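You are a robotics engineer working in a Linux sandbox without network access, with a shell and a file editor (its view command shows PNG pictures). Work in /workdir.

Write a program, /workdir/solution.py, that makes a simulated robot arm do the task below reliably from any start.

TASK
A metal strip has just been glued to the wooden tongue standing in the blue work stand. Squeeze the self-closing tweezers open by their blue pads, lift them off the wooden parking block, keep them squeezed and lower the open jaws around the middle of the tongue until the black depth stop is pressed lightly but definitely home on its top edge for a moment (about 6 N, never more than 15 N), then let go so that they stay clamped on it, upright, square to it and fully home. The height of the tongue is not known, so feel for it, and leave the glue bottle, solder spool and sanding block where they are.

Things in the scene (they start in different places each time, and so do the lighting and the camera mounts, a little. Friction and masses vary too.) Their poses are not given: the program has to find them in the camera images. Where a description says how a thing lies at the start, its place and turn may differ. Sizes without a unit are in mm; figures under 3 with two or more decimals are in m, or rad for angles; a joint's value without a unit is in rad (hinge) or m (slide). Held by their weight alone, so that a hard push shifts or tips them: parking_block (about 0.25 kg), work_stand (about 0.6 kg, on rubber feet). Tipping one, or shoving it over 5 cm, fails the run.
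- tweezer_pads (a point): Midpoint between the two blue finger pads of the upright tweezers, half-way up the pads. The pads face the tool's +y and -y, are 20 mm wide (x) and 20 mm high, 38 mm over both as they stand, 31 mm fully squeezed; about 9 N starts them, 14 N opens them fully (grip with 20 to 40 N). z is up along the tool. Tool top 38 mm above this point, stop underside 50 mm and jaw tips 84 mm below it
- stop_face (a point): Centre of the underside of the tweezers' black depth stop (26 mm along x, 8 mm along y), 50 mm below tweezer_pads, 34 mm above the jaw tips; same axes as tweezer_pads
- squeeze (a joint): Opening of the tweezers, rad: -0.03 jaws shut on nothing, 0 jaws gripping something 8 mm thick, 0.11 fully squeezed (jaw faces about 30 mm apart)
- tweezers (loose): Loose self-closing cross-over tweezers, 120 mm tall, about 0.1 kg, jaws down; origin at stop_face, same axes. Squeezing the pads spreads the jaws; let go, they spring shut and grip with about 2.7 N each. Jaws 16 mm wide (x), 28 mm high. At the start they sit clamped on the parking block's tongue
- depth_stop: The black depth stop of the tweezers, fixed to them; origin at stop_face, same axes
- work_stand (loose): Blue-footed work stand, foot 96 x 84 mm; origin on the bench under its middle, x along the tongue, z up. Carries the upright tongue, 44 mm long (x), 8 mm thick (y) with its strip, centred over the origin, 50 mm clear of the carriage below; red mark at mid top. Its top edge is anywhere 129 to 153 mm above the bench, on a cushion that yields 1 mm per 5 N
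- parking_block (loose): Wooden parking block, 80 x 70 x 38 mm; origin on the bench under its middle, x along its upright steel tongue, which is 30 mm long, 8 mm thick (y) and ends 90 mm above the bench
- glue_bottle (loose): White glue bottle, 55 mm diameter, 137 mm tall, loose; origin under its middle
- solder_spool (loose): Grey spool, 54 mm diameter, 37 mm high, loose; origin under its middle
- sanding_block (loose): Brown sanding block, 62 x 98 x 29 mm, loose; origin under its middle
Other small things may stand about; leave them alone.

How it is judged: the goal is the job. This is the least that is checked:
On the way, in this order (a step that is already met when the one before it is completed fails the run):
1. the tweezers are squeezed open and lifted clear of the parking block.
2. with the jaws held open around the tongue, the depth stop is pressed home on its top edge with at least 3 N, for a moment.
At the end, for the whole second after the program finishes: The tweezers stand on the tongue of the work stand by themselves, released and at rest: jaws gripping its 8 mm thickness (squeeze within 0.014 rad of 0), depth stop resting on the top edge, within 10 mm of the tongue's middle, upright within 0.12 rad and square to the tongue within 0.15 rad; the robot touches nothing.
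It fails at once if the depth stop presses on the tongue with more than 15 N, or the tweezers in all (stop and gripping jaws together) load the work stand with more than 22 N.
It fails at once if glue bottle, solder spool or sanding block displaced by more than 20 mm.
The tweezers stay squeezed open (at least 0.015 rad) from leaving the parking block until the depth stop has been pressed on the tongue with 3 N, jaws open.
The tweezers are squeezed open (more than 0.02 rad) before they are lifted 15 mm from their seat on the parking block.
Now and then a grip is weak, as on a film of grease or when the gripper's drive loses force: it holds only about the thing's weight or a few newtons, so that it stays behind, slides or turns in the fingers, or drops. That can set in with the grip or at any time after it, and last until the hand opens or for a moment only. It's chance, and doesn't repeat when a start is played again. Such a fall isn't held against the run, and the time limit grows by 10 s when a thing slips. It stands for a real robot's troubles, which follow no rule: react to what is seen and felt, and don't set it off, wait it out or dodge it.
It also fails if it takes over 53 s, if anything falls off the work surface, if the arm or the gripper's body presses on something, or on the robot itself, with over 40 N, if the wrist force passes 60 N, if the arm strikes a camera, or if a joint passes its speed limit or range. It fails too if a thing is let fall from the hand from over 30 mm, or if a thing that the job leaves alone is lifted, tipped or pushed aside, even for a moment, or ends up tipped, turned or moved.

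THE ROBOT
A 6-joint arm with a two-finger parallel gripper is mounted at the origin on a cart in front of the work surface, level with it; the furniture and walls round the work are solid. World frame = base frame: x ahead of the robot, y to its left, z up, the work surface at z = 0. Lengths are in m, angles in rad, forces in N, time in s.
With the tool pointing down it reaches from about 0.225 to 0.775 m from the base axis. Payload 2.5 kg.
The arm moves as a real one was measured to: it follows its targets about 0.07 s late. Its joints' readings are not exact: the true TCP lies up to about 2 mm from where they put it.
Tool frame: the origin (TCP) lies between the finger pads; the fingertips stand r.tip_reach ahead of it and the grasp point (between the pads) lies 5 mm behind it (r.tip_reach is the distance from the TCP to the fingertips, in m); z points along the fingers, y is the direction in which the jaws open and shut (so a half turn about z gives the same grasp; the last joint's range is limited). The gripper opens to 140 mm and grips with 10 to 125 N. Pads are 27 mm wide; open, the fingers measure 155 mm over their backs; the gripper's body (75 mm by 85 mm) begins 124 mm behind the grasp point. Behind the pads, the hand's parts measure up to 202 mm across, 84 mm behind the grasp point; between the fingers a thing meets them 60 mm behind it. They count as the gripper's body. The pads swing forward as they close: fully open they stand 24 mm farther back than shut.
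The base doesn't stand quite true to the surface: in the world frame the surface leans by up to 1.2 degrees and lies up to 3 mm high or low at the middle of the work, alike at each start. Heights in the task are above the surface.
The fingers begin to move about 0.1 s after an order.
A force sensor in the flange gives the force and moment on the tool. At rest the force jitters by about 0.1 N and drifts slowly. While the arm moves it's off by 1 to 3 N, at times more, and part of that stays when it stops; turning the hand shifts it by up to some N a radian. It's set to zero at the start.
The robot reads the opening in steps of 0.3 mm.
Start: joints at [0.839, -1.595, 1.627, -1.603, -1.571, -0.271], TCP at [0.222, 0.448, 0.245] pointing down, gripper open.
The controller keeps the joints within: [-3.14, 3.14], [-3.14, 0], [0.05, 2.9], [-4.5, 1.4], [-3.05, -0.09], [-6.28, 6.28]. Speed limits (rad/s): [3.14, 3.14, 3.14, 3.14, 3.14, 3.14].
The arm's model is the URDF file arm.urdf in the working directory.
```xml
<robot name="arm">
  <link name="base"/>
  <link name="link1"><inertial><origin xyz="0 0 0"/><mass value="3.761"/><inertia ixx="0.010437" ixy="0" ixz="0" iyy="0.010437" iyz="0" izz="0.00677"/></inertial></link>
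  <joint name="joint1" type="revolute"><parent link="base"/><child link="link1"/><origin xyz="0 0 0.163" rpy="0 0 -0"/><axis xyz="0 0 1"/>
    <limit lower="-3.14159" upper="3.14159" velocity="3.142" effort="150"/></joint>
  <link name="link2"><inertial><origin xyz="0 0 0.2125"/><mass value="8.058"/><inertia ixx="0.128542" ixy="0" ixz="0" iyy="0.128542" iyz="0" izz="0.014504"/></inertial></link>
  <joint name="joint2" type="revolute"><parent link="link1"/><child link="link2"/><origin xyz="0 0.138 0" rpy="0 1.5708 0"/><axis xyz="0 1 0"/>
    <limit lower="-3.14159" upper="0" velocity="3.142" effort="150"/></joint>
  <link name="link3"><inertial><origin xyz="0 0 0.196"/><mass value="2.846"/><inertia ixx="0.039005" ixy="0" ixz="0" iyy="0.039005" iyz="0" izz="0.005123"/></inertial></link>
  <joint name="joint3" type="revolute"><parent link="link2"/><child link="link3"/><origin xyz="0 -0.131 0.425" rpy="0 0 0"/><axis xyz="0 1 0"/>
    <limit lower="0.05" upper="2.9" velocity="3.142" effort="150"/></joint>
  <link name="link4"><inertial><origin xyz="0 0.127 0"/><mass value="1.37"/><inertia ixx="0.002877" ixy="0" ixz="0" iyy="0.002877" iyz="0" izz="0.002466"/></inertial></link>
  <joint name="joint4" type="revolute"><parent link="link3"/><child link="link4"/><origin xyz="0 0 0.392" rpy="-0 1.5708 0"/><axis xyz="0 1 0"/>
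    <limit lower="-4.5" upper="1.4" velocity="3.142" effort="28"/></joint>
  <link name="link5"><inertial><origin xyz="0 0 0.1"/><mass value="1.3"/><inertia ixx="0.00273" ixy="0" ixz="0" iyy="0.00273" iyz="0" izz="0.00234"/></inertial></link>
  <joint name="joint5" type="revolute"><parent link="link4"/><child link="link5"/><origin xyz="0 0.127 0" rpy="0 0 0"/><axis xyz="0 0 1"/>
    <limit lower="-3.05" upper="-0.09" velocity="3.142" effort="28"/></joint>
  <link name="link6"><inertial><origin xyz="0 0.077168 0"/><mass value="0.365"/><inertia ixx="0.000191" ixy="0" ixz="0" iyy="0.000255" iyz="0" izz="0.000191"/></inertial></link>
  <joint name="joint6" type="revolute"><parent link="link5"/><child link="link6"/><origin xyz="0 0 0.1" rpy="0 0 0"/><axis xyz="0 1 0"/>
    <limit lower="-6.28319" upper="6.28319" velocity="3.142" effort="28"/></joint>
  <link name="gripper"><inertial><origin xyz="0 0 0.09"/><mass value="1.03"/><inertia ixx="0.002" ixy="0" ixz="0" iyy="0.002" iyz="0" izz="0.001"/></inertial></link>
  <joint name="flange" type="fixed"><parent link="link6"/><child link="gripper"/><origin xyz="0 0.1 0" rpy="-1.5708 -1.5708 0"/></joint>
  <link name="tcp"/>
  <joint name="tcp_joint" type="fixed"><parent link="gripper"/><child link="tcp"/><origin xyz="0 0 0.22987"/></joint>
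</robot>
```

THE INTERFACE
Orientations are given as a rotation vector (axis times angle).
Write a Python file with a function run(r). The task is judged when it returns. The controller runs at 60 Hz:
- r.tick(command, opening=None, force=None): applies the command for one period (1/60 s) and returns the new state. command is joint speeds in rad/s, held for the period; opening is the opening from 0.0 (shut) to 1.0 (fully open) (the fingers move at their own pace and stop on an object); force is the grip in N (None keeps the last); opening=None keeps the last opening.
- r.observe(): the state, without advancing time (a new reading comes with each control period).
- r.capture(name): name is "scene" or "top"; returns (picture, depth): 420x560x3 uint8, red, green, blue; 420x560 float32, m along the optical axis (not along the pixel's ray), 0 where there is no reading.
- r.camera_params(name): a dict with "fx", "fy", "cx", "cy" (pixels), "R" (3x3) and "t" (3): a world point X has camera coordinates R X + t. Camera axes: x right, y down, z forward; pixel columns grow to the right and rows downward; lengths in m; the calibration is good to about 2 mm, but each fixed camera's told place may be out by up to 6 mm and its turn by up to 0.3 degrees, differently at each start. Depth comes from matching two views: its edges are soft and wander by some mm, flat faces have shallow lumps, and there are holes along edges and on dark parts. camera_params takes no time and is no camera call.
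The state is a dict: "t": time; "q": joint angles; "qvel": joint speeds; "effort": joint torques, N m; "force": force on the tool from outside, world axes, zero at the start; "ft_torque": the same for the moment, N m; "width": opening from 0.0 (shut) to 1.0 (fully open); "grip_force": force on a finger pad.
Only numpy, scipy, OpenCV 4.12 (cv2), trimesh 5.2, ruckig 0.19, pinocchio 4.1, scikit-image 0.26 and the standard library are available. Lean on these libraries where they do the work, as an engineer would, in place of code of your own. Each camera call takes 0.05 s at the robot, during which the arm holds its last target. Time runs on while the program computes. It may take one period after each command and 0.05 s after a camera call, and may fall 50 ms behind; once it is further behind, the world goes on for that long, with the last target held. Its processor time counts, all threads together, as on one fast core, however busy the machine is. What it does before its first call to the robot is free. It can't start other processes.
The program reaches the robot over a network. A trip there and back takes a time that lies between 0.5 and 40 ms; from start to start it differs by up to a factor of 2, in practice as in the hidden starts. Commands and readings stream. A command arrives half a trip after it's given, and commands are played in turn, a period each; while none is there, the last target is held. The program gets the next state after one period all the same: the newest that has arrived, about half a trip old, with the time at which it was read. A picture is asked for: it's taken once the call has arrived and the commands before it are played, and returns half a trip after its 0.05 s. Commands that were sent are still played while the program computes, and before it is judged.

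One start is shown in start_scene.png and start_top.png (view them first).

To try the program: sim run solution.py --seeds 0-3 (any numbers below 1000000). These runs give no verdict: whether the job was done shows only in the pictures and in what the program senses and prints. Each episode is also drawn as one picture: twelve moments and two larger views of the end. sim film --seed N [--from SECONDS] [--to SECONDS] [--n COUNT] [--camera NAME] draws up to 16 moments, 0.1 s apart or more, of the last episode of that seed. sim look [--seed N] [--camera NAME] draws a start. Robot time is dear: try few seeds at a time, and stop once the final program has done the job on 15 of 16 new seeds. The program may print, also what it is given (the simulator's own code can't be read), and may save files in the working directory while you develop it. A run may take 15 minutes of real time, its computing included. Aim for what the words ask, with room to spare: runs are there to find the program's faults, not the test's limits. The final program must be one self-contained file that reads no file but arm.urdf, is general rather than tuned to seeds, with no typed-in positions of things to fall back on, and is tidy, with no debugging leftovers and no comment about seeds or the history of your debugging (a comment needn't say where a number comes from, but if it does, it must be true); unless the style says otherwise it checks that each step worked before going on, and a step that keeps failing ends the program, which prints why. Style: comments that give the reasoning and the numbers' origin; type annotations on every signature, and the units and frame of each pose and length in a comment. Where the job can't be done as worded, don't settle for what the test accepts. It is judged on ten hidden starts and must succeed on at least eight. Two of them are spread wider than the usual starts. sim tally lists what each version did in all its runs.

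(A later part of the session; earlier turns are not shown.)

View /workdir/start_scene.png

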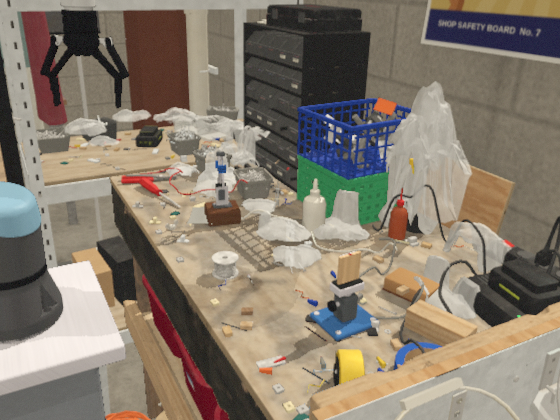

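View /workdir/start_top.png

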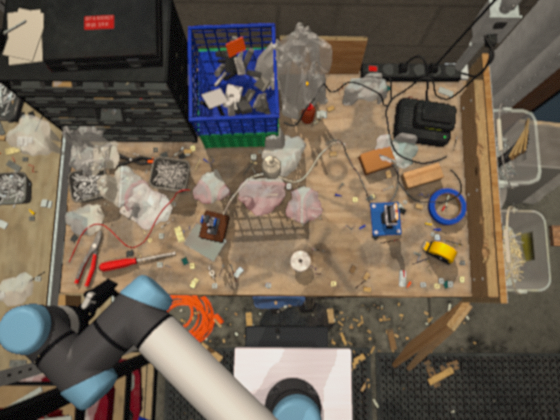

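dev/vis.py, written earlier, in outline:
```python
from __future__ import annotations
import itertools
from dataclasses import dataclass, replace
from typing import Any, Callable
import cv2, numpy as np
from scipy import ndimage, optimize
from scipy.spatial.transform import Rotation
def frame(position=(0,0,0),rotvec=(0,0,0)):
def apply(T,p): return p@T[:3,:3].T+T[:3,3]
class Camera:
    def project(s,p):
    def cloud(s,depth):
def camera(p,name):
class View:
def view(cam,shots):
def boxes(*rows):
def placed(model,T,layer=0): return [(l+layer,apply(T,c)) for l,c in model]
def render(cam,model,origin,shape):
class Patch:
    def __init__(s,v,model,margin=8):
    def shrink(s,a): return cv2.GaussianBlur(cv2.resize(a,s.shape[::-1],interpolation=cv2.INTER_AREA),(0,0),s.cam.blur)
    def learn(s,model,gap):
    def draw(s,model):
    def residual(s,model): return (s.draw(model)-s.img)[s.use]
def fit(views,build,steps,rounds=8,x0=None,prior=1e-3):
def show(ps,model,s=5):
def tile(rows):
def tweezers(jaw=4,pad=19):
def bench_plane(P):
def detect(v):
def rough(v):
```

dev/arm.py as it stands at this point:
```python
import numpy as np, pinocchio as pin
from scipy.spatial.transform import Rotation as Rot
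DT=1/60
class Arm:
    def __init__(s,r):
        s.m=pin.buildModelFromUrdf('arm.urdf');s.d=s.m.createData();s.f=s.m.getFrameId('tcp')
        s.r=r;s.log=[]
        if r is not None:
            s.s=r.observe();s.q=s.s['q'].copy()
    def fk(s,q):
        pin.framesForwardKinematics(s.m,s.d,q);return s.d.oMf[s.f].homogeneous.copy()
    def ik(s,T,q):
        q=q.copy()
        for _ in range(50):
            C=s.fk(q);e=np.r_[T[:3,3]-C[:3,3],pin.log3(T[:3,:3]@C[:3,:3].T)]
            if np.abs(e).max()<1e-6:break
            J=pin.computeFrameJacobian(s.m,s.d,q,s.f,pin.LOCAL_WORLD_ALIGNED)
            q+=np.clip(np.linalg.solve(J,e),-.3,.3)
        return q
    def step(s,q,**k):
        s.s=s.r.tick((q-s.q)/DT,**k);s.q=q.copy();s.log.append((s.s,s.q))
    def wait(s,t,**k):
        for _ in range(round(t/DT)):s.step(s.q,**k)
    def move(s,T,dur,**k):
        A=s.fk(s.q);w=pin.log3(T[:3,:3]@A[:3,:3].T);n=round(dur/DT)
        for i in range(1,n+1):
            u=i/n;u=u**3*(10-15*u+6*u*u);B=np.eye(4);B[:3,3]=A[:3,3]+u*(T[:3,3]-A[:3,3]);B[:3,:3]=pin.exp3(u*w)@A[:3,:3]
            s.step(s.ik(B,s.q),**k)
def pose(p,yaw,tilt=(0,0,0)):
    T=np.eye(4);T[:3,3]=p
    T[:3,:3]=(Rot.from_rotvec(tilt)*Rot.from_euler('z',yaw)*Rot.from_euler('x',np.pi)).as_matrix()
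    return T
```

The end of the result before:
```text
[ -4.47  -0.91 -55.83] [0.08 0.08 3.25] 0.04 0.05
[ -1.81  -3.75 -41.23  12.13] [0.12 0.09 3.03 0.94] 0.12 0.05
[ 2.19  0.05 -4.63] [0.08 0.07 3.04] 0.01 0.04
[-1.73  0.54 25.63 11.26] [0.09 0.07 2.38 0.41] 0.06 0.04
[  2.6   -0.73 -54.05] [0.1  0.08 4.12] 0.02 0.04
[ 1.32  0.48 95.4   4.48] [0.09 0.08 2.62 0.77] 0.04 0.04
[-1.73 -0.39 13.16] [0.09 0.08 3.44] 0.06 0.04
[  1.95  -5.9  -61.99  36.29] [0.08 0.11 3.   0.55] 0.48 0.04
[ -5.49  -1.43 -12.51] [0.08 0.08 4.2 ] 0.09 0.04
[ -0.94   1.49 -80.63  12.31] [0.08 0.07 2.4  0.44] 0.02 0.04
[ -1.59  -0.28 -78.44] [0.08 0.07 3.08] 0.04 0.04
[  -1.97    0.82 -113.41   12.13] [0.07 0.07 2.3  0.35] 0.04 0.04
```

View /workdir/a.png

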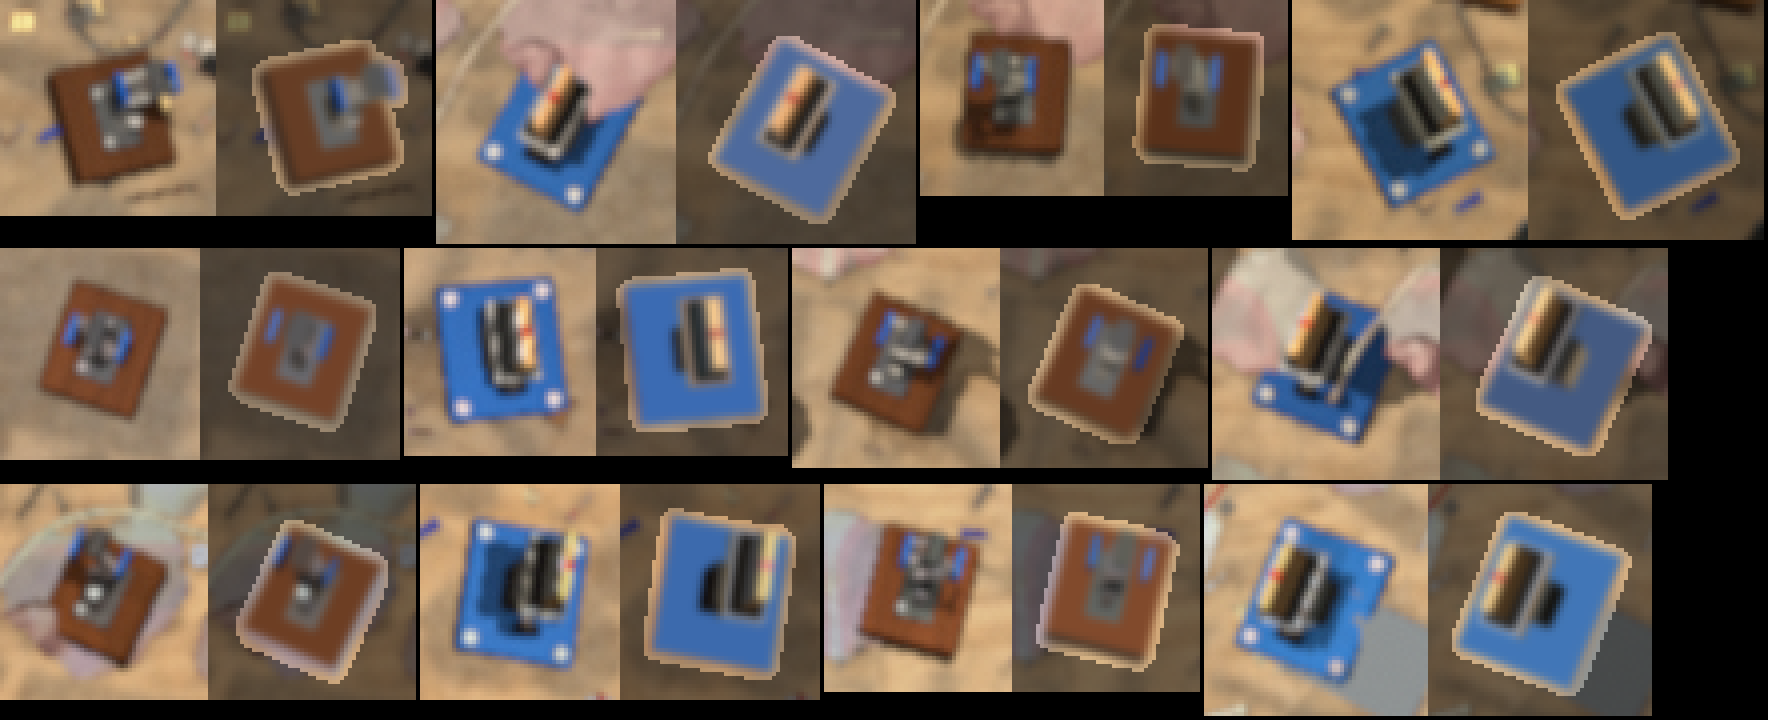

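```bash
cd /workdir; cat > dev/t3.py <<'E'
import sys;sys.path.insert(0,'dev')
from vis import *
from arm import Arm
import pickle,glob,time
np.set_printoptions(precision=1,suppress=True,linewidth=200)
rows=[];A=[];Bs=[]
def shift(v,model):
    best=None
    Rm=v.camera.pose[:3,:3]
    p=Patch(v,model,14)
    for a in np.arange(-.012,.0121,.003):
        for b in np.arange(-.012,.0121,.003):
            m=placed(model,frame(Rm@[a,b,0]));p.learn(m,1.);e=p.residual(m);c=np.log1p((e**2).mean(1)/225).mean()
            if best is None or c<best[0]:best=(c,a,b)
    return best[1:]
for f in sorted(glob.glob('data/cap_*.pkl')):
    d=pickle.load(open(f,'rb'));V={n:view(camera(d[n+'_p'],n),d[n][:4]) for n in('top','scene')}
    B,S,h=rough(V['top']);row=[];Rm=V['scene'].camera.pose[:3,:3]
    def bb(x):
        T=frame(Rm@[x[0],x[1],0])@B@frame(rotvec=[0,0,x[2]]);k=x[3:]*1e3
        return placed(boxes((0,80,70,0,38,0),(1,46+k[0],24+k[1],38,42+k[2],0),(2,30,8,42+k[2],90,0)),T)+placed(boxes((2,16,3,-34,-6,5.5),(2,16,3,-34,-6,-5.5),(3,26,8,0,8+k[3],0),(4,12+k[4],10,8+k[3],40,0),(5,20,3,40,60,17.5),(5,20,3,40,60,-17.5),(5,12+k[5],16,40,77+k[6],0),(6,22+k[7],9,77+k[6],88,0)),T@frame([0,0,.09]))
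    def bs(x):
        T=frame(Rm@[x[0],x[1],0])@S@frame(rotvec=[0,0,x[2]]);k=x[4:]*1e3
        return placed(boxes((0,96,84,1,10+k[0],0),(1,28+k[1],26+k[2],10+k[0],58+k[3],0)),T)+placed(boxes((2,18,18,-90,-64+k[4],0),(3,58+k[5],28+k[6],-64+k[4],-53+k[7],0),(4,52+k[8],20+k[9],-53+k[7],-50+k[10],0),(5,44,8,-50+k[10],0,0),(6,4,8,0,.3,0)),T@frame([0,0,h+.008+x[3]]))
    for b,st,L in((bb,[.001,.001,.03]+[.0015]*8,A),(bs,[.001,.001,.03,.001]+[.0015]*11,Bs)):
        x0=np.zeros(len(st));x0[:2]=shift(V['scene'],b(x0))
        t=time.time();x,sd,ps,dx=fit([V['scene']],b,st,16,x0);L.append(x*1e3)
        row+=show(ps,b(x),3)
    rows.append(row)
print(np.array(A));print(np.array(Bs));print(np.median(A,0),np.median(Bs,0))
d=pickle.load(open('data/p1.pkl','rb'));a=Arm(None);row=[]
for i in(3,5):
  s=d['shots'][i];T=a.fk(s['s']['q'])
  for n in('top','scene'):
    v=view(camera(d[n+'_p'],n),[s[n]]);Rm=v.camera.pose[:3,:3]
    def bf(x):return placed(boxes((0,27,15+x[2]*1e3,-15,14,0),(0,27,24+x[3]*1e3,-45,-15,0)),frame(Rm@[x[0],x[1],0])@T)
    x0=np.zeros(4)
    x,sd,ps,dx=fit([v],bf,[.001,.001,.002,.002],16,x0);print(x*1e3,sd*1e3,dx);row+=show(ps,bf(x),5)
cv2.imwrite('a.png',tile([rows[0]+rows[1],rows[2]+rows[3],rows[4]+rows[5],row]))
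E
OMP_NUM_THREADS=1 python3 dev/t3.py
```

View /workdir/a.png

```text
[[  -3.3    3.   -48.7   -8.7    0.7    3.2    6.7   -1.4  -11.     3.1    5.6]
 [  10.7   -0.8  -18.4    0.4   19.3    1.9   -2.    -0.7   -5.3   -1.9    0.8]
 [  -2.6    2.9   40.5   -3.2   11.4    1.8   -1.8    1.2   -3.4    0.2   -5. ]
 [  -7.7    7.5    8.6   -2.8   -1.3    3.9    2.4    4.3    4.7   -0.8    1.4]
 [  -1.7   15.5   27.6   30.2   14.     6.     4.1   -7.1    8.9   -3.6    1.6]
 [  -0.1   -3.8 -116.3   -2.     0.9    1.8    2.7   -0.5   -6.4    2.5   -1.9]]
[[ -1.5  -0.5   0.4   1.2   0.5   1.2  21.9  10.1  -7.1  -3.9  -6.5  -6.9  -4.4 -16.7  -1.5]
 [ 10.4   0.3  61.2   0.   -3.   -0.9   4.6  -0.6  -5.4  -5.6   0.2  -3.7  -5.7   2.4  -1.1]
 [ -1.6   1.5 103.   -1.5  -3.    5.2  -3.9  -3.9  -4.5  -5.8   0.9  -4.    0.3  -3.8  -0.9]
 [ -5.7   4.5 -92.5   2.   -7.6   2.3  -0.3   2.2  -6.3  -4.8  -6.4  -3.2  -4.7  -1.1  -1. ]
 [  1.7  -3.9 -96.1   1.3  -3.6   1.    3.7  -2.8  -4.5  -5.    1.3  -4.4  -4.8  -3.6  -1. ]
 [ -3.9  -7.  -72.7  -3.6  -5.9   4.  -11.3  -2.9   3.   -4.4  20.9   2.6  -4.9  19.3   2.6]]
[-2.2  3.  -4.9 -2.4  6.2  2.5  2.5 -0.6 -4.3 -0.3  1.1] [ -1.5  -0.1 -36.1   0.6  -3.3   1.7   1.7  -1.7  -4.9  -4.9   0.5  -3.9  -4.8  -2.4  -1. ]
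[ 0.8 -1.5 -1.4 -0.5] [0.1 0.2 0.3 0.3] 0.013103774286602953
[  2.1  -4.9  -5.6 -13. ] [0.1 0.2 0.7 0.9] 0.443668740544166
[-2.9 -2.4 -2.5 -1.7] [0.1 0.1 0.2 0.4] 0.15130117948972352
[ 2.3  2.9  0.7 -1.7] [0.1 0.2 0.5 0.3] 0.07250052856431986
```

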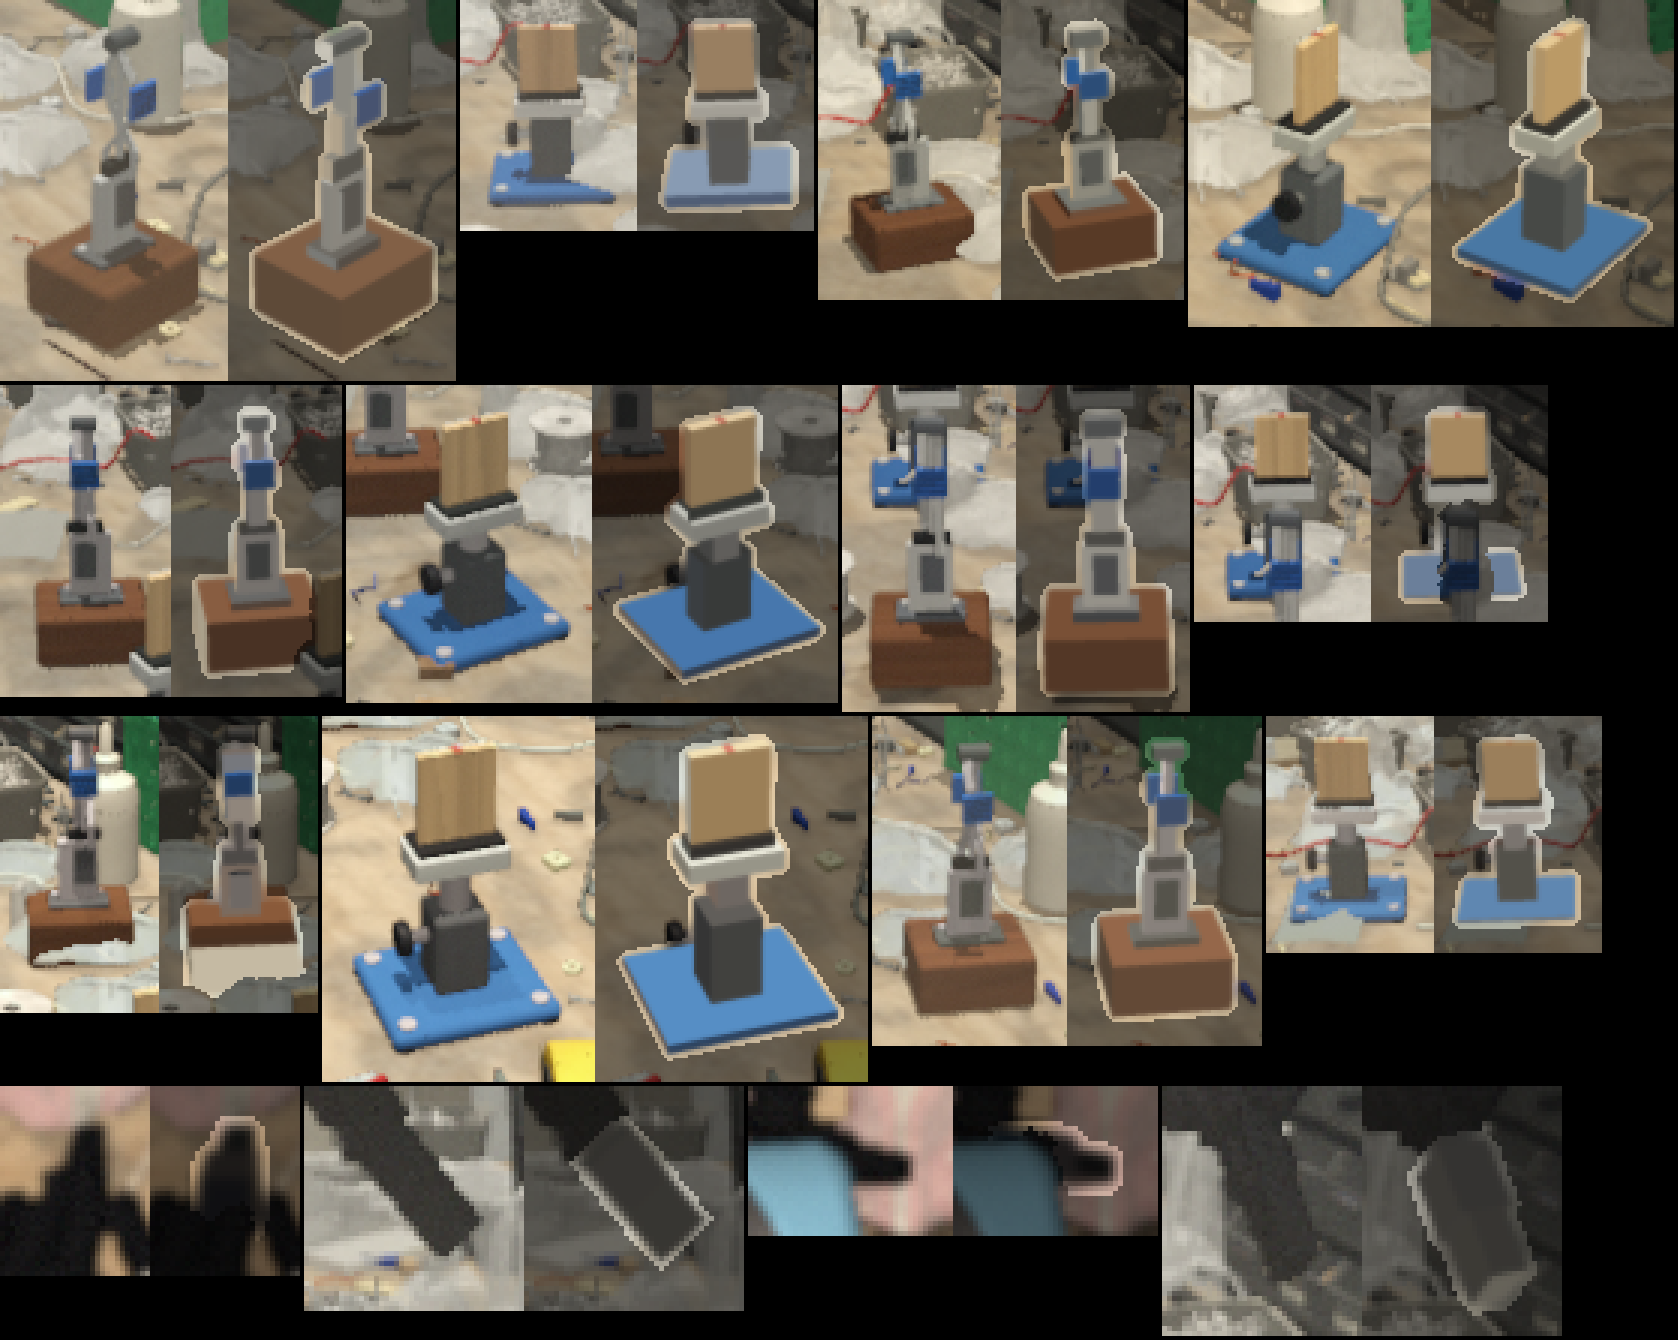

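```bash
cd /workdir; cat > dev/part_vision.py <<'E'
"""Move self-closing tweezers from their parking block onto the tongue of the work stand.

Plan: find both things in the top picture; correct both cameras against the robot's own
fingertips; fit box models to the pictures; squeeze and lift the tweezers; see how they hang in
the hand; lower them by feel; press; let go; check the result by eye.

Units are m, rad, N and s unless a comment says mm or px. A "pose" is a 4x4 matrix that takes a
thing's own frame to the world (robot base) frame unless a comment names another.
"""
from __future__ import annotations

import itertools
from collections import deque
from dataclasses import dataclass, replace
from typing import Any, Callable, Sequence

import cv2
import numpy as np
import pinocchio as pin
import ruckig
from scipy import ndimage, optimize

Array = np.ndarray
Model = list[tuple[int, Array]]  # boxes: (painting layer, 8 x 3 corners in m)

MM = 1e-3
DT = 1 / 60  # s, control period

# Figures from the task, m.
PADS_OVER_STOP = 0.050
TIPS_UNDER_STOP = 0.034
TOP_OVER_STOP = 0.088
PARKED_HEIGHT = 0.090  # stop face above the bench on the parking block
TONGUE_LOW, TONGUE_HIGH = 0.129, 0.153  # top edge above the bench
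PADS_RELAXED, PADS_SQUEEZED = 0.038, 0.031  # width over both pads
STROKE = 0.140  # the gripper's full opening
REACH = (0.225, 0.775)  # from the base axis
CUSHION = 5000.0  # N/m


class Failure(Exception):
    """A step did not work; the message says why."""


# ---------------------------------------------------------------------------------- geometry

def frame(position: Sequence[float] = (0, 0, 0), turn: Sequence[float] = (0, 0, 0)) -> Array:
    """Pose from a position (m) and a rotation vector (rad), both in the parent frame."""
    pose = np.eye(4)
    pose[:3, :3] = pin.exp3(np.asarray(turn, float))
    pose[:3, 3] = position
    return pose


def apply(pose: Array, points: Array) -> Array:
    """Points (m) of the pose's own frame, in its parent frame."""
    return points @ pose[:3, :3].T + pose[:3, 3]


def raised(pose: Array, height: float) -> Array:
    """The pose moved by height (m) along its own z."""
    return pose @ frame((0, 0, height))


# ------------------------------------------------------------------------------------ models

CORNERS = np.array(list(itertools.product((-0.5, 0.5), repeat=3)))
FACES = np.array([[0, 1, 3, 2], [4, 5, 7, 6], [0, 1, 5, 4], [2, 3, 7, 6], [0, 2, 6, 4], [1, 3, 7, 5]])


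def boxes(*rows: tuple[int, float, float, float, float, float]) -> Model:
    """Rows of (layer, size x, size y, z from, z to, centre y), mm in the thing's own frame.

    Both cameras look down, so higher layers are painted over lower ones.
    """
    return [(layer, (CORNERS * (sx, sy, z1 - z0) + (0, y, (z0 + z1) / 2)) * MM)
            for layer, sx, sy, z0, z1, y in rows]


def placed(model: Model, pose: Array) -> Model:
    """The model with its corners (m) in the pose's parent frame."""
    return [(layer, apply(pose, corners)) for layer, corners in model]


def tweezers_model(jaw_gap: float, over_pads: float) -> Model:
    """Tweezers about their stop face; the gap between the jaws and width over the pads in mm."""
    jaw, pad = jaw_gap / 2 + 1.5, over_pads / 2 - 1.5
    return boxes((5, 16, 3, -34, -6, jaw), (5, 16, 3, -34, -6, -jaw),
                 (7, 26, 8, 0, 10, 0), (8, 11, 8, 10, 40, 0),
                 (9, 20, 3, 40, 60, pad), (9, 20, 3, 40, 60, -pad), (9, 11, 12, 40, 77, 0),
                 (10, 22, 9, 77, 88, 0))


# Sizes that the task does not give were measured in the camera pictures.
CLAMPED_TWEEZERS = tweezers_model(8, 38)
BLOCK = boxes((0, 80, 70, 0, 38, 0), (1, 44, 24, 38, 44, 0), (5, 30, 8, 44, 90, 0))
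FOOT = boxes((0, 96, 84, 1, 8, 0), (1, 30, 28, 8, 57, 0))
# About the middle of the top edge: post, carriage, cushion, tongue, red mark.
TONGUE = boxes((2, 18, 18, -85, -69, 0), (3, 53, 29, -69, -57, 0), (4, 47, 17, -57, -51, 0),
               (5, 44, 8, -51, 0, 0), (6, 4, 8, 0, 0.3, 0))


def shut_fingers_model(tip_reach: float) -> Model:
    """The shut fingers in the tool frame; tip_reach in m. They thicken away from the tips."""
    tip = tip_reach / MM
    return boxes((0, 27, 13, tip - 15, tip, 0), (0, 27, 16, tip - 30, tip - 15, 0),
                 (0, 27, 23, tip - 100, tip - 30, 0))


# ----------------------------------------------------------------------------------- cameras

@dataclass(frozen=True)
class Camera:
    focal: Array  # px
    centre: Array  # px
    pose: Array
    blur: float  # px, standard deviation

    def project(self, points: Array) -> Array:
        """Pixel (column, row) of world points (m)."""
        local = apply(np.linalg.inv(self.pose), points)
        return local[..., :2] / local[..., 2:] * self.focal + self.centre

    def cloud(self, depth: Array) -> Array:
        """World point (m) of each pixel of a depth picture (m)."""
        pixels = np.dstack(np.indices(depth.shape)[::-1])
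        rays = np.dstack([(pixels - self.centre) / self.focal, np.ones(depth.shape)])
        return apply(self.pose, rays * depth[..., None])


@dataclass(frozen=True)
class View:
    camera: Camera
    colour: Array
    depth: Array  # m along the optical axis, 0 without a reading
    backdrop: Array | None = None  # an earlier colour picture without the thing looked for


BLUR = {"top": 1.0, "scene": 0.5}  # px, judged from the edges in each camera's pictures
FINE = 4  # models are drawn this many times finer than the picture
COLOUR_TOLERANCE = 15.0  # grey levels; larger misfits are shadows or clutter and count less


class Patch:
    """A window of one view, in which a drawn model is compared with the picture."""

    def __init__(self, view: View, focus: Array, margin: int = 8) -> None:
        """The window covers the world points focus (m) and margin (px) around them."""
        self.camera = view.camera
        pixels = self.camera.project(focus)
        self.origin = np.floor(pixels.min(0) - margin).astype(int).clip(0)
        end = np.ceil(pixels.max(0) + margin).astype(int).clip(0)
        window = np.s_[self.origin[1]:end[1], self.origin[0]:end[0]]
        self.picture, depth = view.colour[window], view.depth[window]
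        if min(depth.shape) < margin:
            raise Failure("the thing looked for is outside a camera's picture")
        self.backdrop = None if view.backdrop is None else view.backdrop[window]
        # Whatever stands over 40 mm nearer than the model hides it and is left out.
        nearest = apply(np.linalg.inv(self.camera.pose), focus)[:, 2].min() - 0.04
        self.visible = ~ndimage.binary_dilation((depth > 0) & (depth < nearest), iterations=2)
        self.used = self.visible
        self.background = self.picture if self.backdrop is None else self.backdrop
        # Per face label: red, green, blue and the share of background. Label 0 is no face.
        self.palette = np.zeros((256, 4), np.float32)
        self.palette[0, 3] = 1

    def _labels(self, model: Model) -> Array:
        """Fine picture of which face is seen where."""
        labels = np.zeros(np.multiply(self.visible.shape, FINE), np.uint8)
        eye = self.camera.pose[:3, 3]
        corners = np.array([box for _, box in model])
        middles, face_middles = corners.mean(1), corners[:, FACES].mean(2)
        facing = ((face_middles - middles[:, None]) * (eye - face_middles)).sum(2) > 0
        fine = (self.camera.project(corners) - self.origin + 0.5) * FINE - 0.5
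        fine = np.round(fine * 16).astype(np.int32)  # OpenCV's fixed point, 4 bits
        distance = np.linalg.norm((middles - eye)[:, :2], axis=1)
        for box in np.lexsort((-distance, [layer for layer, _ in model])):
            for face in np.flatnonzero(facing[box]):
                cv2.fillConvexPoly(labels, fine[box, FACES[face]], int(1 + 6 * box + face), shift=4)
        return labels

    def _as_camera(self, fine: Array) -> Array:
        """A fine picture at the camera's resolution and sharpness."""
        small = cv2.resize(fine, self.visible.shape[::-1], interpolation=cv2.INTER_AREA)
        return cv2.GaussianBlur(small, (0, 0), self.camera.blur)

    def learn_colours(self, model: Model, slack: float) -> None:
        """Estimate the face colours and the background, for a model up to slack (px) out."""
        labels = self._labels(model)
        faces = np.flatnonzero(np.bincount(labels.ravel())[1:]) + 1
        bare = self._as_camera((labels == 0).astype(np.float32))
        distance = ndimage.distance_transform_edt(bare > 0.5)
        rim = slack + self.camera.blur
        self.used = (distance <= rim + 0.5) & self.visible
        if not len(faces) or not self.used.any():
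            return
        outside = (distance > rim).astype(np.float32)[..., None]

        def spread(values: Array) -> Array:
            return np.atleast_3d(cv2.GaussianBlur(values * outside, (0, 0), 1.5 + rim / 3)) + 1e-9

        if self.backdrop is None:  # continue the surroundings in behind the model
            self.background = spread(self.picture) / spread(np.ones_like(outside))
        else:  # the known backdrop, darkened where the arm now shades it
            self.background = self.backdrop * (spread(self.picture) / spread(self.backdrop)).clip(0.4, 1.1)

        cover = np.stack([self._as_camera((labels == face).astype(np.float32))[self.used]
                          for face in faces], 1)
        seen = (self.picture - bare[..., None] * self.background)[self.used]
        area = cover.sum(0) + 1e-6
        average = cover.T @ self.picture[self.used] / area[:, None]
        weight = np.ones((len(cover), 1))
        for _ in range(2):  # robust least squares; barely seen faces stay near their average
            colours = np.linalg.solve(cover.T @ (cover * weight) + 0.3 * np.eye(len(faces)),
                                      cover.T @ (seen * weight) + 0.3 * average).clip(1, 255)
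            weight = robust_weight(cover @ colours - seen, COLOUR_TOLERANCE)[:, None]
        # A box has one colour, only shaded per face, or thin faces would mimic the background.
        for box in np.unique((faces - 1) // 6):
            own = (faces - 1) // 6 == box
            paint = np.average(colours[own], axis=0, weights=area[own] ** 2)
            shade = (colours[own] @ paint / (paint @ paint)).clip(0.5, 1.7)
            self.palette[1 + 6 * box:7 + 6 * box, :3] = paint
            self.palette[faces[own], :3] = shade[:, None] * paint

    def draw(self, model: Model) -> Array:
        """The window as it would look with the model in it."""
        drawn = self._as_camera(self.palette.take(self._labels(model), axis=0))
        return drawn[..., :3] + drawn[..., 3:] * self.background

    def misfit(self, model: Model) -> Array:
        """Drawn minus seen colour of the pixels in use."""
        return (self.draw(model) - self.picture)[self.used]


def robust_weight(misfit: Array, tolerance: float) -> Array:
    """Cauchy weight of each pixel's colour misfit."""
    return 1 / (1 + (misfit ** 2).mean(1) / tolerance ** 2)


def robust_cost(misfit: Array) -> float:
    """The Cauchy loss that goes with robust_weight."""
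    return float(-np.log(robust_weight(misfit, COLOUR_TOLERANCE)).sum())


def corners_of(model: Model) -> Array:
    return np.concatenate([corners for _, corners in model])


def fit(patches: Sequence[Patch], build: Callable[[Array], Model], start: Sequence[float],
        steps: Sequence[float], slacks: Sequence[float] = (2, 2, 2, 2, 1, 1, 1, 1),
        recolour: bool = True) -> Array:
    """Gauss-Newton fit of the parameters of build() to the pictures.

    steps are parameter changes that move the outline about half a pixel; slacks (px) narrow
    the comparison from round to round.
    """
    values, steps = np.array(start, float), np.asarray(steps)

    def misfit(trial: Array) -> Array:
        model = build(trial)
        return np.concatenate([patch.misfit(model) for patch in patches])

    for slack in slacks:
        if recolour:
            for patch in patches:
                patch.learn_colours(build(values), slack)
        error = misfit(values)
        root = np.sqrt(robust_weight(error, COLOUR_TOLERANCE * slack))[:, None]
        slope = np.stack([(root * (misfit(values + step) - misfit(values - step)) / 2).ravel()
                          for step in np.diag(steps)], 1)
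        move = np.linalg.solve(slope.T @ slope + COLOUR_TOLERANCE ** 2 * np.eye(len(steps)),
                               -slope.T @ (root * error).ravel())
        # The learnt colours absorb part of each error, so overstepping converges sooner.
        values += (1.4 * move).clip(-3, 3) * steps
    return values


def find_fingertips(view: View, tool: Array, tip_reach: float) -> Array | None:
    """Pixel at which the TCP truly appears with the fingers shut; tool is its pose by the joints."""
    fingers = placed(shut_fingers_model(tip_reach), tool)
    patch = Patch(view, corners_of(fingers[:1]), margin=10)
    changed = np.abs(patch.picture - patch.backdrop).mean(2) > 2 * COLOUR_TOLERANCE
    if changed.sum() < 30:
        return None
    brightness = patch.picture[changed].sum(1)
    patch.palette[1:, :3] = np.median(patch.picture[changed][brightness <= np.median(brightness)], 0)

    def shifted(offset: Array) -> Model:  # m, along the picture's axes
        return placed(fingers, frame(view.camera.pose[:3, :2] @ offset))

    # 6 mm and 0.3 degrees of camera error, with the arm's 2 mm, come to about 15 mm.
    grid = np.array(list(itertools.product(np.arange(-15, 16, 3) * MM, repeat=2)))
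    start = min(grid, key=lambda offset: robust_cost(patch.misfit(shifted(offset))))
    # Refine on the last 30 mm only, where the fingers are plain boxes.
    paint = patch.palette.copy()
    patch.learn_colours(shifted(start), 2)
    patch.palette = paint
    patch.used = patch.used & (patch._as_camera((patch._labels(shifted(start)[2:]) > 0).astype(np.float32)) < 0.02)
    offset = fit([patch], shifted, start, (MM, MM), recolour=False)
    DBG.append((patch, shifted(offset)))
    return view.camera.project(tool[:3, 3] + view.camera.pose[:3, :2] @ offset)

DBG = []

def corrected(camera: Camera, points: Array, pixels: Array) -> Camera:
    """The most likely camera pose, given that world points (m) were seen at pixels."""
    # Half the stated bounds of 6 mm and 0.3 degrees serve as standard deviations.
    spread = np.repeat((0.003, np.radians(0.15)), 3)

    def moved(scaled: Array) -> Camera:
        return replace(camera, pose=camera.pose @ frame(*np.split(scaled * spread, 2)))

    def errors(scaled: Array) -> Array:  # a sighting is good to about 0.3 px
        return np.r_[(moved(scaled).project(points) - pixels).ravel() / 0.3, scaled]

    return moved(optimize.least_squares(errors, np.zeros(6)).x)


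@dataclass(frozen=True)
class Bench:
    plane: Array  # its height is plane @ (x, y, 1), m, world

    def height_of(self, points: Array) -> Array:
        """Height (m) of world points above the bench."""
        return points[..., 2] - points[..., :2] @ self.plane[:2] - self.plane[2]

    def upright(self, xy: Array, height: float, yaw: float) -> Array:
        """Pose square to the bench at world xy (m), height (m) above it, turned by yaw (rad)."""
        lean = (self.plane[1], -self.plane[0], 0)
        return frame((*xy, xy @ self.plane[:2] + self.plane[2] + height), lean) @ frame(turn=(0, 0, yaw))


def within_reach(points: Array) -> Array:
    radius = np.hypot(points[..., 0], points[..., 1])
    return (radius > REACH[0]) & (radius < REACH[1])


def find_bench(top: View) -> Bench:
    """Plane through the points near z = 0, with the clutter trimmed off step by step."""
    cloud = top.camera.cloud(top.depth)
    points = cloud[within_reach(cloud) & (np.abs(cloud[..., 2]) < 0.03)][::7]
    design = np.c_[points[:, :2], np.ones(len(points))]
    keep = np.ones(len(points), bool)
    for tolerance in (0.012, 0.008, 0.005, 0.004, 0.004):
        plane = np.linalg.lstsq(design[keep], points[keep, 2], rcond=None)[0]
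        keep = np.abs(design @ plane - points[:, 2]) < tolerance
    return Bench(plane)


def long_axis(points: Array) -> Array:
    return np.linalg.eigh(np.cov(points.T))[1][:, -1]


def spot_things(top: View, bench: Bench) -> tuple[Array, Array]:
    """Rough poses of the parked tweezers' stop face and of the middle of the tongue's top edge.

    Both are slender peaks in the height map: one over a brown block, one over a blue foot.
    """
    cloud = top.camera.cloud(top.depth)
    height = np.where(top.depth > 0, bench.height_of(cloud), 0)
    red, green, blue = top.colour.transpose(2, 0, 1)
    is_blue = (blue > 1.3 * red + 5) & (blue > 1.1 * green)
    is_foot = is_blue & (np.abs(height - 0.01) < 0.015)
    is_block = (red > 1.4 * green) & (green > blue) & (np.abs(height - 0.04) < 0.012)
    # Depth is poor on the thin pads, so their pixels are put at the pads' known height.
    eye = top.camera.pose[:3, 3]
    rays = top.camera.cloud(np.ones_like(top.depth))[is_blue]
    pad_height = PARKED_HEIGHT + PADS_OVER_STOP
    share = (bench.height_of(eye) - pad_height) / (bench.height_of(eye) - bench.height_of(rays))
    blue_xy = (eye + (rays - eye) * share[:, None])[:, :2]

    smooth = ndimage.gaussian_filter(height, 1.0)
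    peaks = (smooth == ndimage.maximum_filter(smooth, 17)) & (smooth > 0.105) & (smooth < 0.2)
    tweezers, tongues = [], []
    for row, column in np.argwhere(peaks & within_reach(cloud)):
        near = np.s_[max(row - 40, 0):row + 40, max(column - 40, 0):column + 40]
        xy = cloud[near][..., :2]
        crest = ((np.linalg.norm(xy - cloud[row, column, :2], axis=2) < 0.045)
                 & (height[near] > smooth[row, column] - 0.018))
        if not 5 < crest.sum() < 200:  # px; a rim or a box is much larger than either crest
            continue
        middle = xy[crest].mean(0)
        below = np.linalg.norm(xy - middle, axis=2) < 0.055
        along = long_axis(xy[crest])
        top_edge = np.clip(np.percentile(height[near][crest], 90) + 0.006, TONGUE_LOW, TONGUE_HIGH)
        tongues.append(((is_foot[near] & below).sum(),
                        bench.upright(middle, top_edge, np.arctan(along[1] / along[0]))))
        pads = blue_xy[np.linalg.norm(blue_xy - middle, axis=1) < 0.032]
        if len(pads) >= 6:
            side = (pads - pads.mean(0)) @ long_axis(pads) > 0
            one, other = pads[side].mean(0), pads[~side].mean(0)
            yaw = np.arctan(-(one - other)[0] / (one - other)[1])
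            tweezers.append(((is_block[near] & below).sum(),
                             raised(bench.upright((one + other) / 2, pad_height, yaw), -PADS_OVER_STOP)))

    def best(candidates: list[tuple[int, Array]], name: str) -> Array:
        count, pose = max(candidates, key=lambda item: item[0], default=(0, None))
        if count < 80:  # px; a block or foot in plain view shows 300 or more
            raise Failure(f"cannot find {name}")
        return pose

    return best(tweezers, "the tweezers on their block"), best(tongues, "the work stand")


def nudged(pose: Array, change: Array) -> Array:
    """The pose moved by (x, y, z in m, yaw in rad) of its own frame."""
    return pose @ frame(change[:3], (0, 0, change[3]))


def fit_parked(views: Sequence[View], rough: Array) -> Array:
    """Pose of the stop face of the tweezers on their block, from a rough one."""
    model = placed(BLOCK, frame((0, 0, -PARKED_HEIGHT))) + CLAMPED_TWEEZERS
    patches = [Patch(view, corners_of(placed(model, rough))) for view in views]
    change = fit(patches, lambda x: placed(model, nudged(rough, x)), np.zeros(4), (MM, MM, MM, 0.03))
    DBG.extend((p, placed(model, nudged(rough, change))) for p in patches)
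    return nudged(rough, change)


def fit_tongue(views: Sequence[View], rough: Array, bench: Bench) -> Array:
    """Pose of the middle of the tongue's top edge, from a rough one."""
    foot = placed(FOOT, frame((0, 0, -bench.height_of(rough[:3, 3]))))

    def build(x: Array) -> Model:  # the foot's height is a parameter of its own
        return placed(TONGUE, nudged(rough, x)) + placed(foot, nudged(rough, x[[0, 1, 4, 3]]))

    patches = [Patch(view, corners_of(build(np.zeros(5)))) for view in views]
    change = fit(patches, build, np.zeros(5), (MM, MM, MM, 0.03, MM))
    DBG.extend((p, build(change)) for p in patches)
    return nudged(rough, change)
E
cat > dev/part_job.py <<'E'


# --------------------------------------------------------------------------------------- arm

class Arm:
    """Straight-line moves of the TCP, the gripper and the wrist force."""

    def __init__(self, robot: Any) -> None:
        self.robot = robot
        self.model = pin.buildModelFromUrdf("arm.urdf")
        self.data = self.model.createData()
        self.tcp = self.model.getFrameId("tcp")
        self.state = robot.observe()
        self.target = self.state["q"].copy()  # rad, the sum of the speeds commanded so far
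        self.opening = self.state["width"] * STROKE  # m, as last ordered
        self.lifts: deque[float] = deque([0.0], maxlen=30)  # N, latest upward wrist forces

    def _pose_at(self, joints: Array) -> Array:
        pin.framesForwardKinematics(self.model, self.data, joints)
        return self.data.oMf[self.tcp].homogeneous.copy()

    def pose(self) -> Array:
        """Tool pose by the joint readings."""
        return self._pose_at(self.state["q"])

    def goal(self) -> Array:
        """Tool pose as commanded; the arm follows about 0.1 s behind."""
        return self._pose_at(self.target)

    def width(self) -> float:
        """Distance between the finger pads, m."""
        return self.state["width"] * STROKE

    def lift_force(self, readings: int) -> float:
        """Upward force on the tool (N, not tared), averaged over the latest readings."""
        return float(np.mean(list(self.lifts)[-readings:]))

    def _tick(self, joints: Array, force: float | None = None) -> None:
        self.state = self.robot.tick((joints - self.target) / DT, self.opening / STROKE, force)
        self.target = joints
        self.lifts.append(self.state["force"][2])

    def step_to(self, pose: Array) -> None:
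        """Command a nearby tool pose for one period (Newton steps from the last target)."""
        joints = self.target.copy()
        for _ in range(3):
            now = self._pose_at(joints)
            error = np.r_[pose[:3, 3] - now[:3, 3], pin.log3(pose[:3, :3] @ now[:3, :3].T)]
            jacobian = pin.computeFrameJacobian(self.model, self.data, joints, self.tcp,
                                                pin.LOCAL_WORLD_ALIGNED)
            joints += np.linalg.solve(jacobian, error)
        if (np.any(np.abs(joints - self.target) > 0.9 * self.model.velocityLimit * DT)
                or np.any(joints < self.model.lowerPositionLimit + 0.02)
                or np.any(joints > self.model.upperPositionLimit - 0.02)):
            raise Failure("the move would take a joint past its range or speed")
        self._tick(joints)

    def wait(self, duration: float) -> None:
        for _ in range(round(duration / DT)):
            self._tick(self.target)

    def move(self, pose: Array, speed: float = 0.45, stop: Callable[[], bool] | None = None) -> bool:
        """Move the tool straight to pose at up to speed (m/s). False if stop() cut it short."""
        start = self.goal()
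        shift = pose[:3, 3] - start[:3, 3]
        turn = pin.log3(pose[:3, :3] @ start[:3, :3].T)
        # One rad counts as 0.35 m, which keeps the wrist well under its speed limit.
        length = max(np.linalg.norm(shift), 0.35 * np.linalg.norm(turn), 1e-6)
        request, path = ruckig.InputParameter(1), ruckig.Trajectory(1)
        request.target_position = [length]
        request.max_velocity, request.max_acceleration, request.max_jerk = [speed], [1.2], [8.0]
        ruckig.Ruckig(1).calculate(request, path)
        for time in np.arange(DT, path.duration + DT, DT):
            share = path.at_time(min(time, path.duration))[0][0] / length
            step = frame(turn=share * turn) @ start
            step[:3, 3] = start[:3, 3] + share * shift
            self.step_to(step)
            if stop is not None and stop():
                return False
        return True

    def ramp_fingers(self, opening: float, speed: float, force: float | None = None) -> None:
        """Order the fingers to opening (m) gradually, at speed (m/s), with a grip force (N)."""
        count = int(abs(opening - self.opening) / speed / DT) + 2
        for self.opening in np.linspace(self.opening, opening, count):
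            self._tick(self.target, force)


class Eyes:
    def __init__(self, robot: Any) -> None:
        self.robot = robot
        self.cameras: dict[str, Camera] = {}
        for name, blur in BLUR.items():
            told = robot.camera_params(name)
            pose = np.eye(4)
            pose[:3, :3], pose[:3, 3] = told["R"], told["t"]
            self.cameras[name] = Camera(np.array([told["fx"], told["fy"]]),
                                        np.array([told["cx"], told["cy"]]), np.linalg.inv(pose), blur)

    def look(self, name: str, backdrop: Array | None = None, count: int = 1) -> View:
        colours, depths = map(np.array, zip(*(self.robot.capture(name) for _ in range(count))))
        depth = depths.sum(0) / np.maximum((depths > 0).sum(0), 1)
        return View(self.cameras[name], colours.mean(0, dtype=np.float32), depth, backdrop)


FLIP = frame(turn=(np.pi, 0, 0))
GRASP = frame((0, 0, PADS_OVER_STOP - 0.007)) @ FLIP


def showing_pose(views, near):
    def pose_at(xy):
        bearing = np.arctan2(xy[1], xy[0])
        return frame((*xy, 0.225), (0, 0, bearing)) @ frame(turn=(0, -0.6, 0)) @ FLIP

    def brightness(xy):
        values = []
        for view in views:
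            column, row = view.camera.project(np.r_[xy, 0.222]).round().astype(int)
            values.append(np.percentile(view.colour[row - 9:row + 10, column - 9:column + 10].mean(2), 20))
        return min(values)
    spots = near + np.array(list(itertools.product(np.arange(-4, 5) * 0.02, repeat=2)))
    spots = [xy for xy in spots if 0.45 < np.linalg.norm(xy) < 0.64] or [near]
    return pose_at(max(spots, key=lambda xy: min(brightness(xy), 110) - 200 * np.linalg.norm(xy - near)))


def run(r: Any) -> None:
    np.set_printoptions(precision=4, suppress=True, linewidth=160)
    cv2.setNumThreads(1)
    arm, eyes = Arm(r), Eyes(r)
    first = {n: eyes.look(n, count=2) for n in BLUR}
    bench = find_bench(first["top"])
    parked, tongue = spot_things(first["top"], bench)
    arm.opening = 0
    seen = {n: [] for n in BLUR}
    for thing in sorted((parked, tongue), key=lambda p: -p[1, 3]):
        arm.move(showing_pose(first.values(), thing[:2, 3]))
        arm.wait(0.25)
        for n in BLUR:
            px = find_fingertips(eyes.look(n, first[n].colour), arm.pose(), r.tip_reach)
            if px is not None:
                seen[n].append((arm.pose()[:3, 3], px))
                print(n, px - eyes.cameras[n].project(arm.pose()[:3, 3]))
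    for n in BLUR:
        eyes.cameras[n] = corrected(eyes.cameras[n], *map(np.array, zip(*seen[n])))
        first[n] = replace(first[n], camera=eyes.cameras[n])
    bench = find_bench(first["top"])
    parked0, tongue0 = spot_things(first["top"], bench)
    parked, tongue = fit_parked(first.values(), parked0), fit_tongue(first.values(), tongue0, bench)
    print("bench", bench.plane, "parked", parked[:3, 3], parked[:3, 3] - parked0[:3, 3], "tongue", tongue[:3, 3], tongue[:3, 3] - tongue0[:3, 3])
    arm.opening = 0.065
    arm.move(raised(parked, 0.08) @ GRASP)
    arm.move(parked @ GRASP, 0.12)
    arm.wait(0.2)
    eyes.look("scene")
    arm.ramp_fingers(0.044, 0.1, 35)
    arm.ramp_fingers(0.02, 0.03)
    arm.wait(0.4)
    print("grip", arm.state["t"], arm.width(), arm.state["grip_force"])
    eyes.look("scene")
    arm.move(raised(parked, 0.045) @ GRASP, 0.06)
    arm.move(raised(parked, 0.125) @ GRASP, 0.2)
    arm.wait(0.2)
    eyes.look("scene")
    base = raised(tongue, parked[2, 3] - PARKED_HEIGHT - tongue[2, 3])
    arm.move(raised(base, 0.215) @ GRASP, 0.3)
    arm.wait(0.3)
    eyes.look("scene")
    tare = arm.lift_force(12)
    ok = arm.move(raised(base, 0.158) @ GRASP, 0.02, lambda: arm.lift_force(3) - tare > 3)
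    arm.wait(0.4)
    eyes.look("scene")
    tare = arm.lift_force(15)
    ok = arm.move(raised(base, 0.12) @ GRASP, 0.006, lambda: arm.lift_force(3) - tare > 2.5)
    for _ in range(4):
        arm.wait(0.3)
        f = arm.lift_force(8) - tare
        print("press", arm.state["t"], f, (arm.pose() @ np.linalg.inv(GRASP))[:3, 3] - tongue[:3, 3])
        arm.move(arm.goal() @ frame((0, 0, (6 - f) / CUSHION)), 0.005)
    eyes.look("scene")
    arm.ramp_fingers(0.03, 0.1)
    arm.ramp_fingers(0.044, 0.02)
    arm.ramp_fingers(0.07, 0.1)
    arm.wait(0.3)
    arm.move(raised(tongue, 0.1) @ GRASP, 0.2)
    arm.move(frame((-0.1, 0, 0)) @ arm.goal())
    arm.wait(0.2)
    eyes.look("scene"); eyes.look("top")
E
cat > dev/rec.py <<'E'


import pickle as _pk, time as _tm, traceback as _tb
class _Rec:
    def __init__(s,r): s.r=r;s.tip_reach=r.tip_reach;s.ev=[];s.last=None;s.par={}
    def observe(s): s.last=s.r.observe();return s.last
    def tick(s,c,opening=None,force=None):
        s.last=s.r.tick(c,opening,force);s.ev.append(('tick',s.last,opening));return s.last
    def capture(s,n):
        x=s.r.capture(n);s.ev.append(('cap',s.last,n,x));return x
    def camera_params(s,n): s.par[n]=s.r.camera_params(n);return s.par[n]
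_run=run
def run(r):
    k=_Rec(r)
    try:_run(k)
    except Exception: print(_tb.format_exc())
    n=f'data/run_{_tm.time():.3f}.pkl';print('saved',n)
    _pk.dump(dict(ev=k.ev,par=k.par),open(n,'wb'))
E
cat dev/part_vision.py dev/part_job.py > solution.py; cat solution.py dev/rec.py > dev/rec_run.py; sim run dev/rec_run.py --seeds 0-2
```

```text
seed 0: ran (26.88 s, 0.38 s of it while the program computed)
  peaks (forces smoothed over 0.04 s; joint_speed as a share of its limit): {'wrist_N': 9.46, 'joint_speed': 0.39}
  printed:
    top [ 0.5815 -0.4693]
    scene [ 0.8942 -2.4421]
    top [-0.26   -0.1068]
    scene [ 0.6103 -1.6933]
    bench [-0.0034  0.0037  0.0054] parked [ 0.499  -0.2353  0.0871] [-0.0047 -0.0021 -0.0056] tongue [0.5148 0.1167 0.1286] [-0.0032 -0.0001 -0.0044]
    grip 8.3083 0.030393999999999997 34.47613901342265
    press 20.925 4.331173177237454 [ 0.0001 -0.     -0.0025]
    press 21.3583 5.375398359928524 [ 0.0002 -0.     -0.0027]
    press 21.7417 5.706413338382652 [ 0.0002 -0.     -0.0028]
    press 22.1083 5.995698798208031 [ 0.0002 -0.     -0.0029]
    saved data/run_1799214214.421.pkl
seed 1: ran (23.8 s, 0.41 s of it while the program computed)
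  peaks (forces smoothed over 0.04 s; joint_speed as a share of its limit): {'wrist_N': 8.59, 'joint_speed': 0.41}
  printed:
    top [-1.9479  2.973 ]
    scene [ 0.5    -0.2308]
    top [-3.2027  3.3865]
    scene [0.5186 0.4507]
    bench [-0.0001  0.0058  0.0025] parked [0.5006 0.1257 0.0889] [ 0.0015  0.0006 -0.0044] tongue [ 0.5471 -0.1585  0.1485] [-0.0002 -0.0008 -0.0016]
    grip 8.0 0.030728 34.254119570580315
    press 17.8167 4.364630158108243 [ 0.0001 -0.     -0.0051]
    press 18.2333 5.47135428996606 [ 0.0002 -0.     -0.0053]
    press 18.6167 5.950942210608907 [ 0.0002 -0.     -0.0054]
    press 18.9667 5.8781186469246665 [ 0.0002 -0.     -0.0054]
    saved data/run_1799214212.770.pkl
seed 2: ran (23.76 s, 0.37 s of it while the program computed)
  peaks (forces smoothed over 0.04 s; joint_speed as a share of its limit): {'wrist_N': 9.57, 'joint_speed': 0.34}
  printed:
    top [ 0.0732 -0.9949]
    scene [-1.9837 -1.3341]
    top [-0.3944 -0.3686]
    scene [-2.3929 -0.6483]
    bench [-0.0017  0.0053  0.0078] parked [ 0.4348 -0.0689  0.0907] [-0.0025  0.0007 -0.006 ] tongue [0.5592 0.1989 0.1442] [ 0.0006  0.0004 -0.0064]
    grip 7.7417 0.030393999999999997 34.44463027641177
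    press 17.8083 4.76669999383618 [ 0.0002 -0.     -0.0002]
    press 18.2083 5.571183172304663 [ 0.0002 -0.     -0.0004]
    press 18.5917 5.827173323933368 [ 0.0002 -0.     -0.0004]
    press 18.9583 6.005710311226179 [ 0.0002 -0.     -0.0004]
    saved data/run_1799214211.782.pkl
seed 0 drawn, picture: /workdir/pics/film_10_0.png
seed 1 drawn, picture: /workdir/pics/film_10_1.png
seed 2 drawn, picture: /workdir/pics/film_10_2.png
3 run
```

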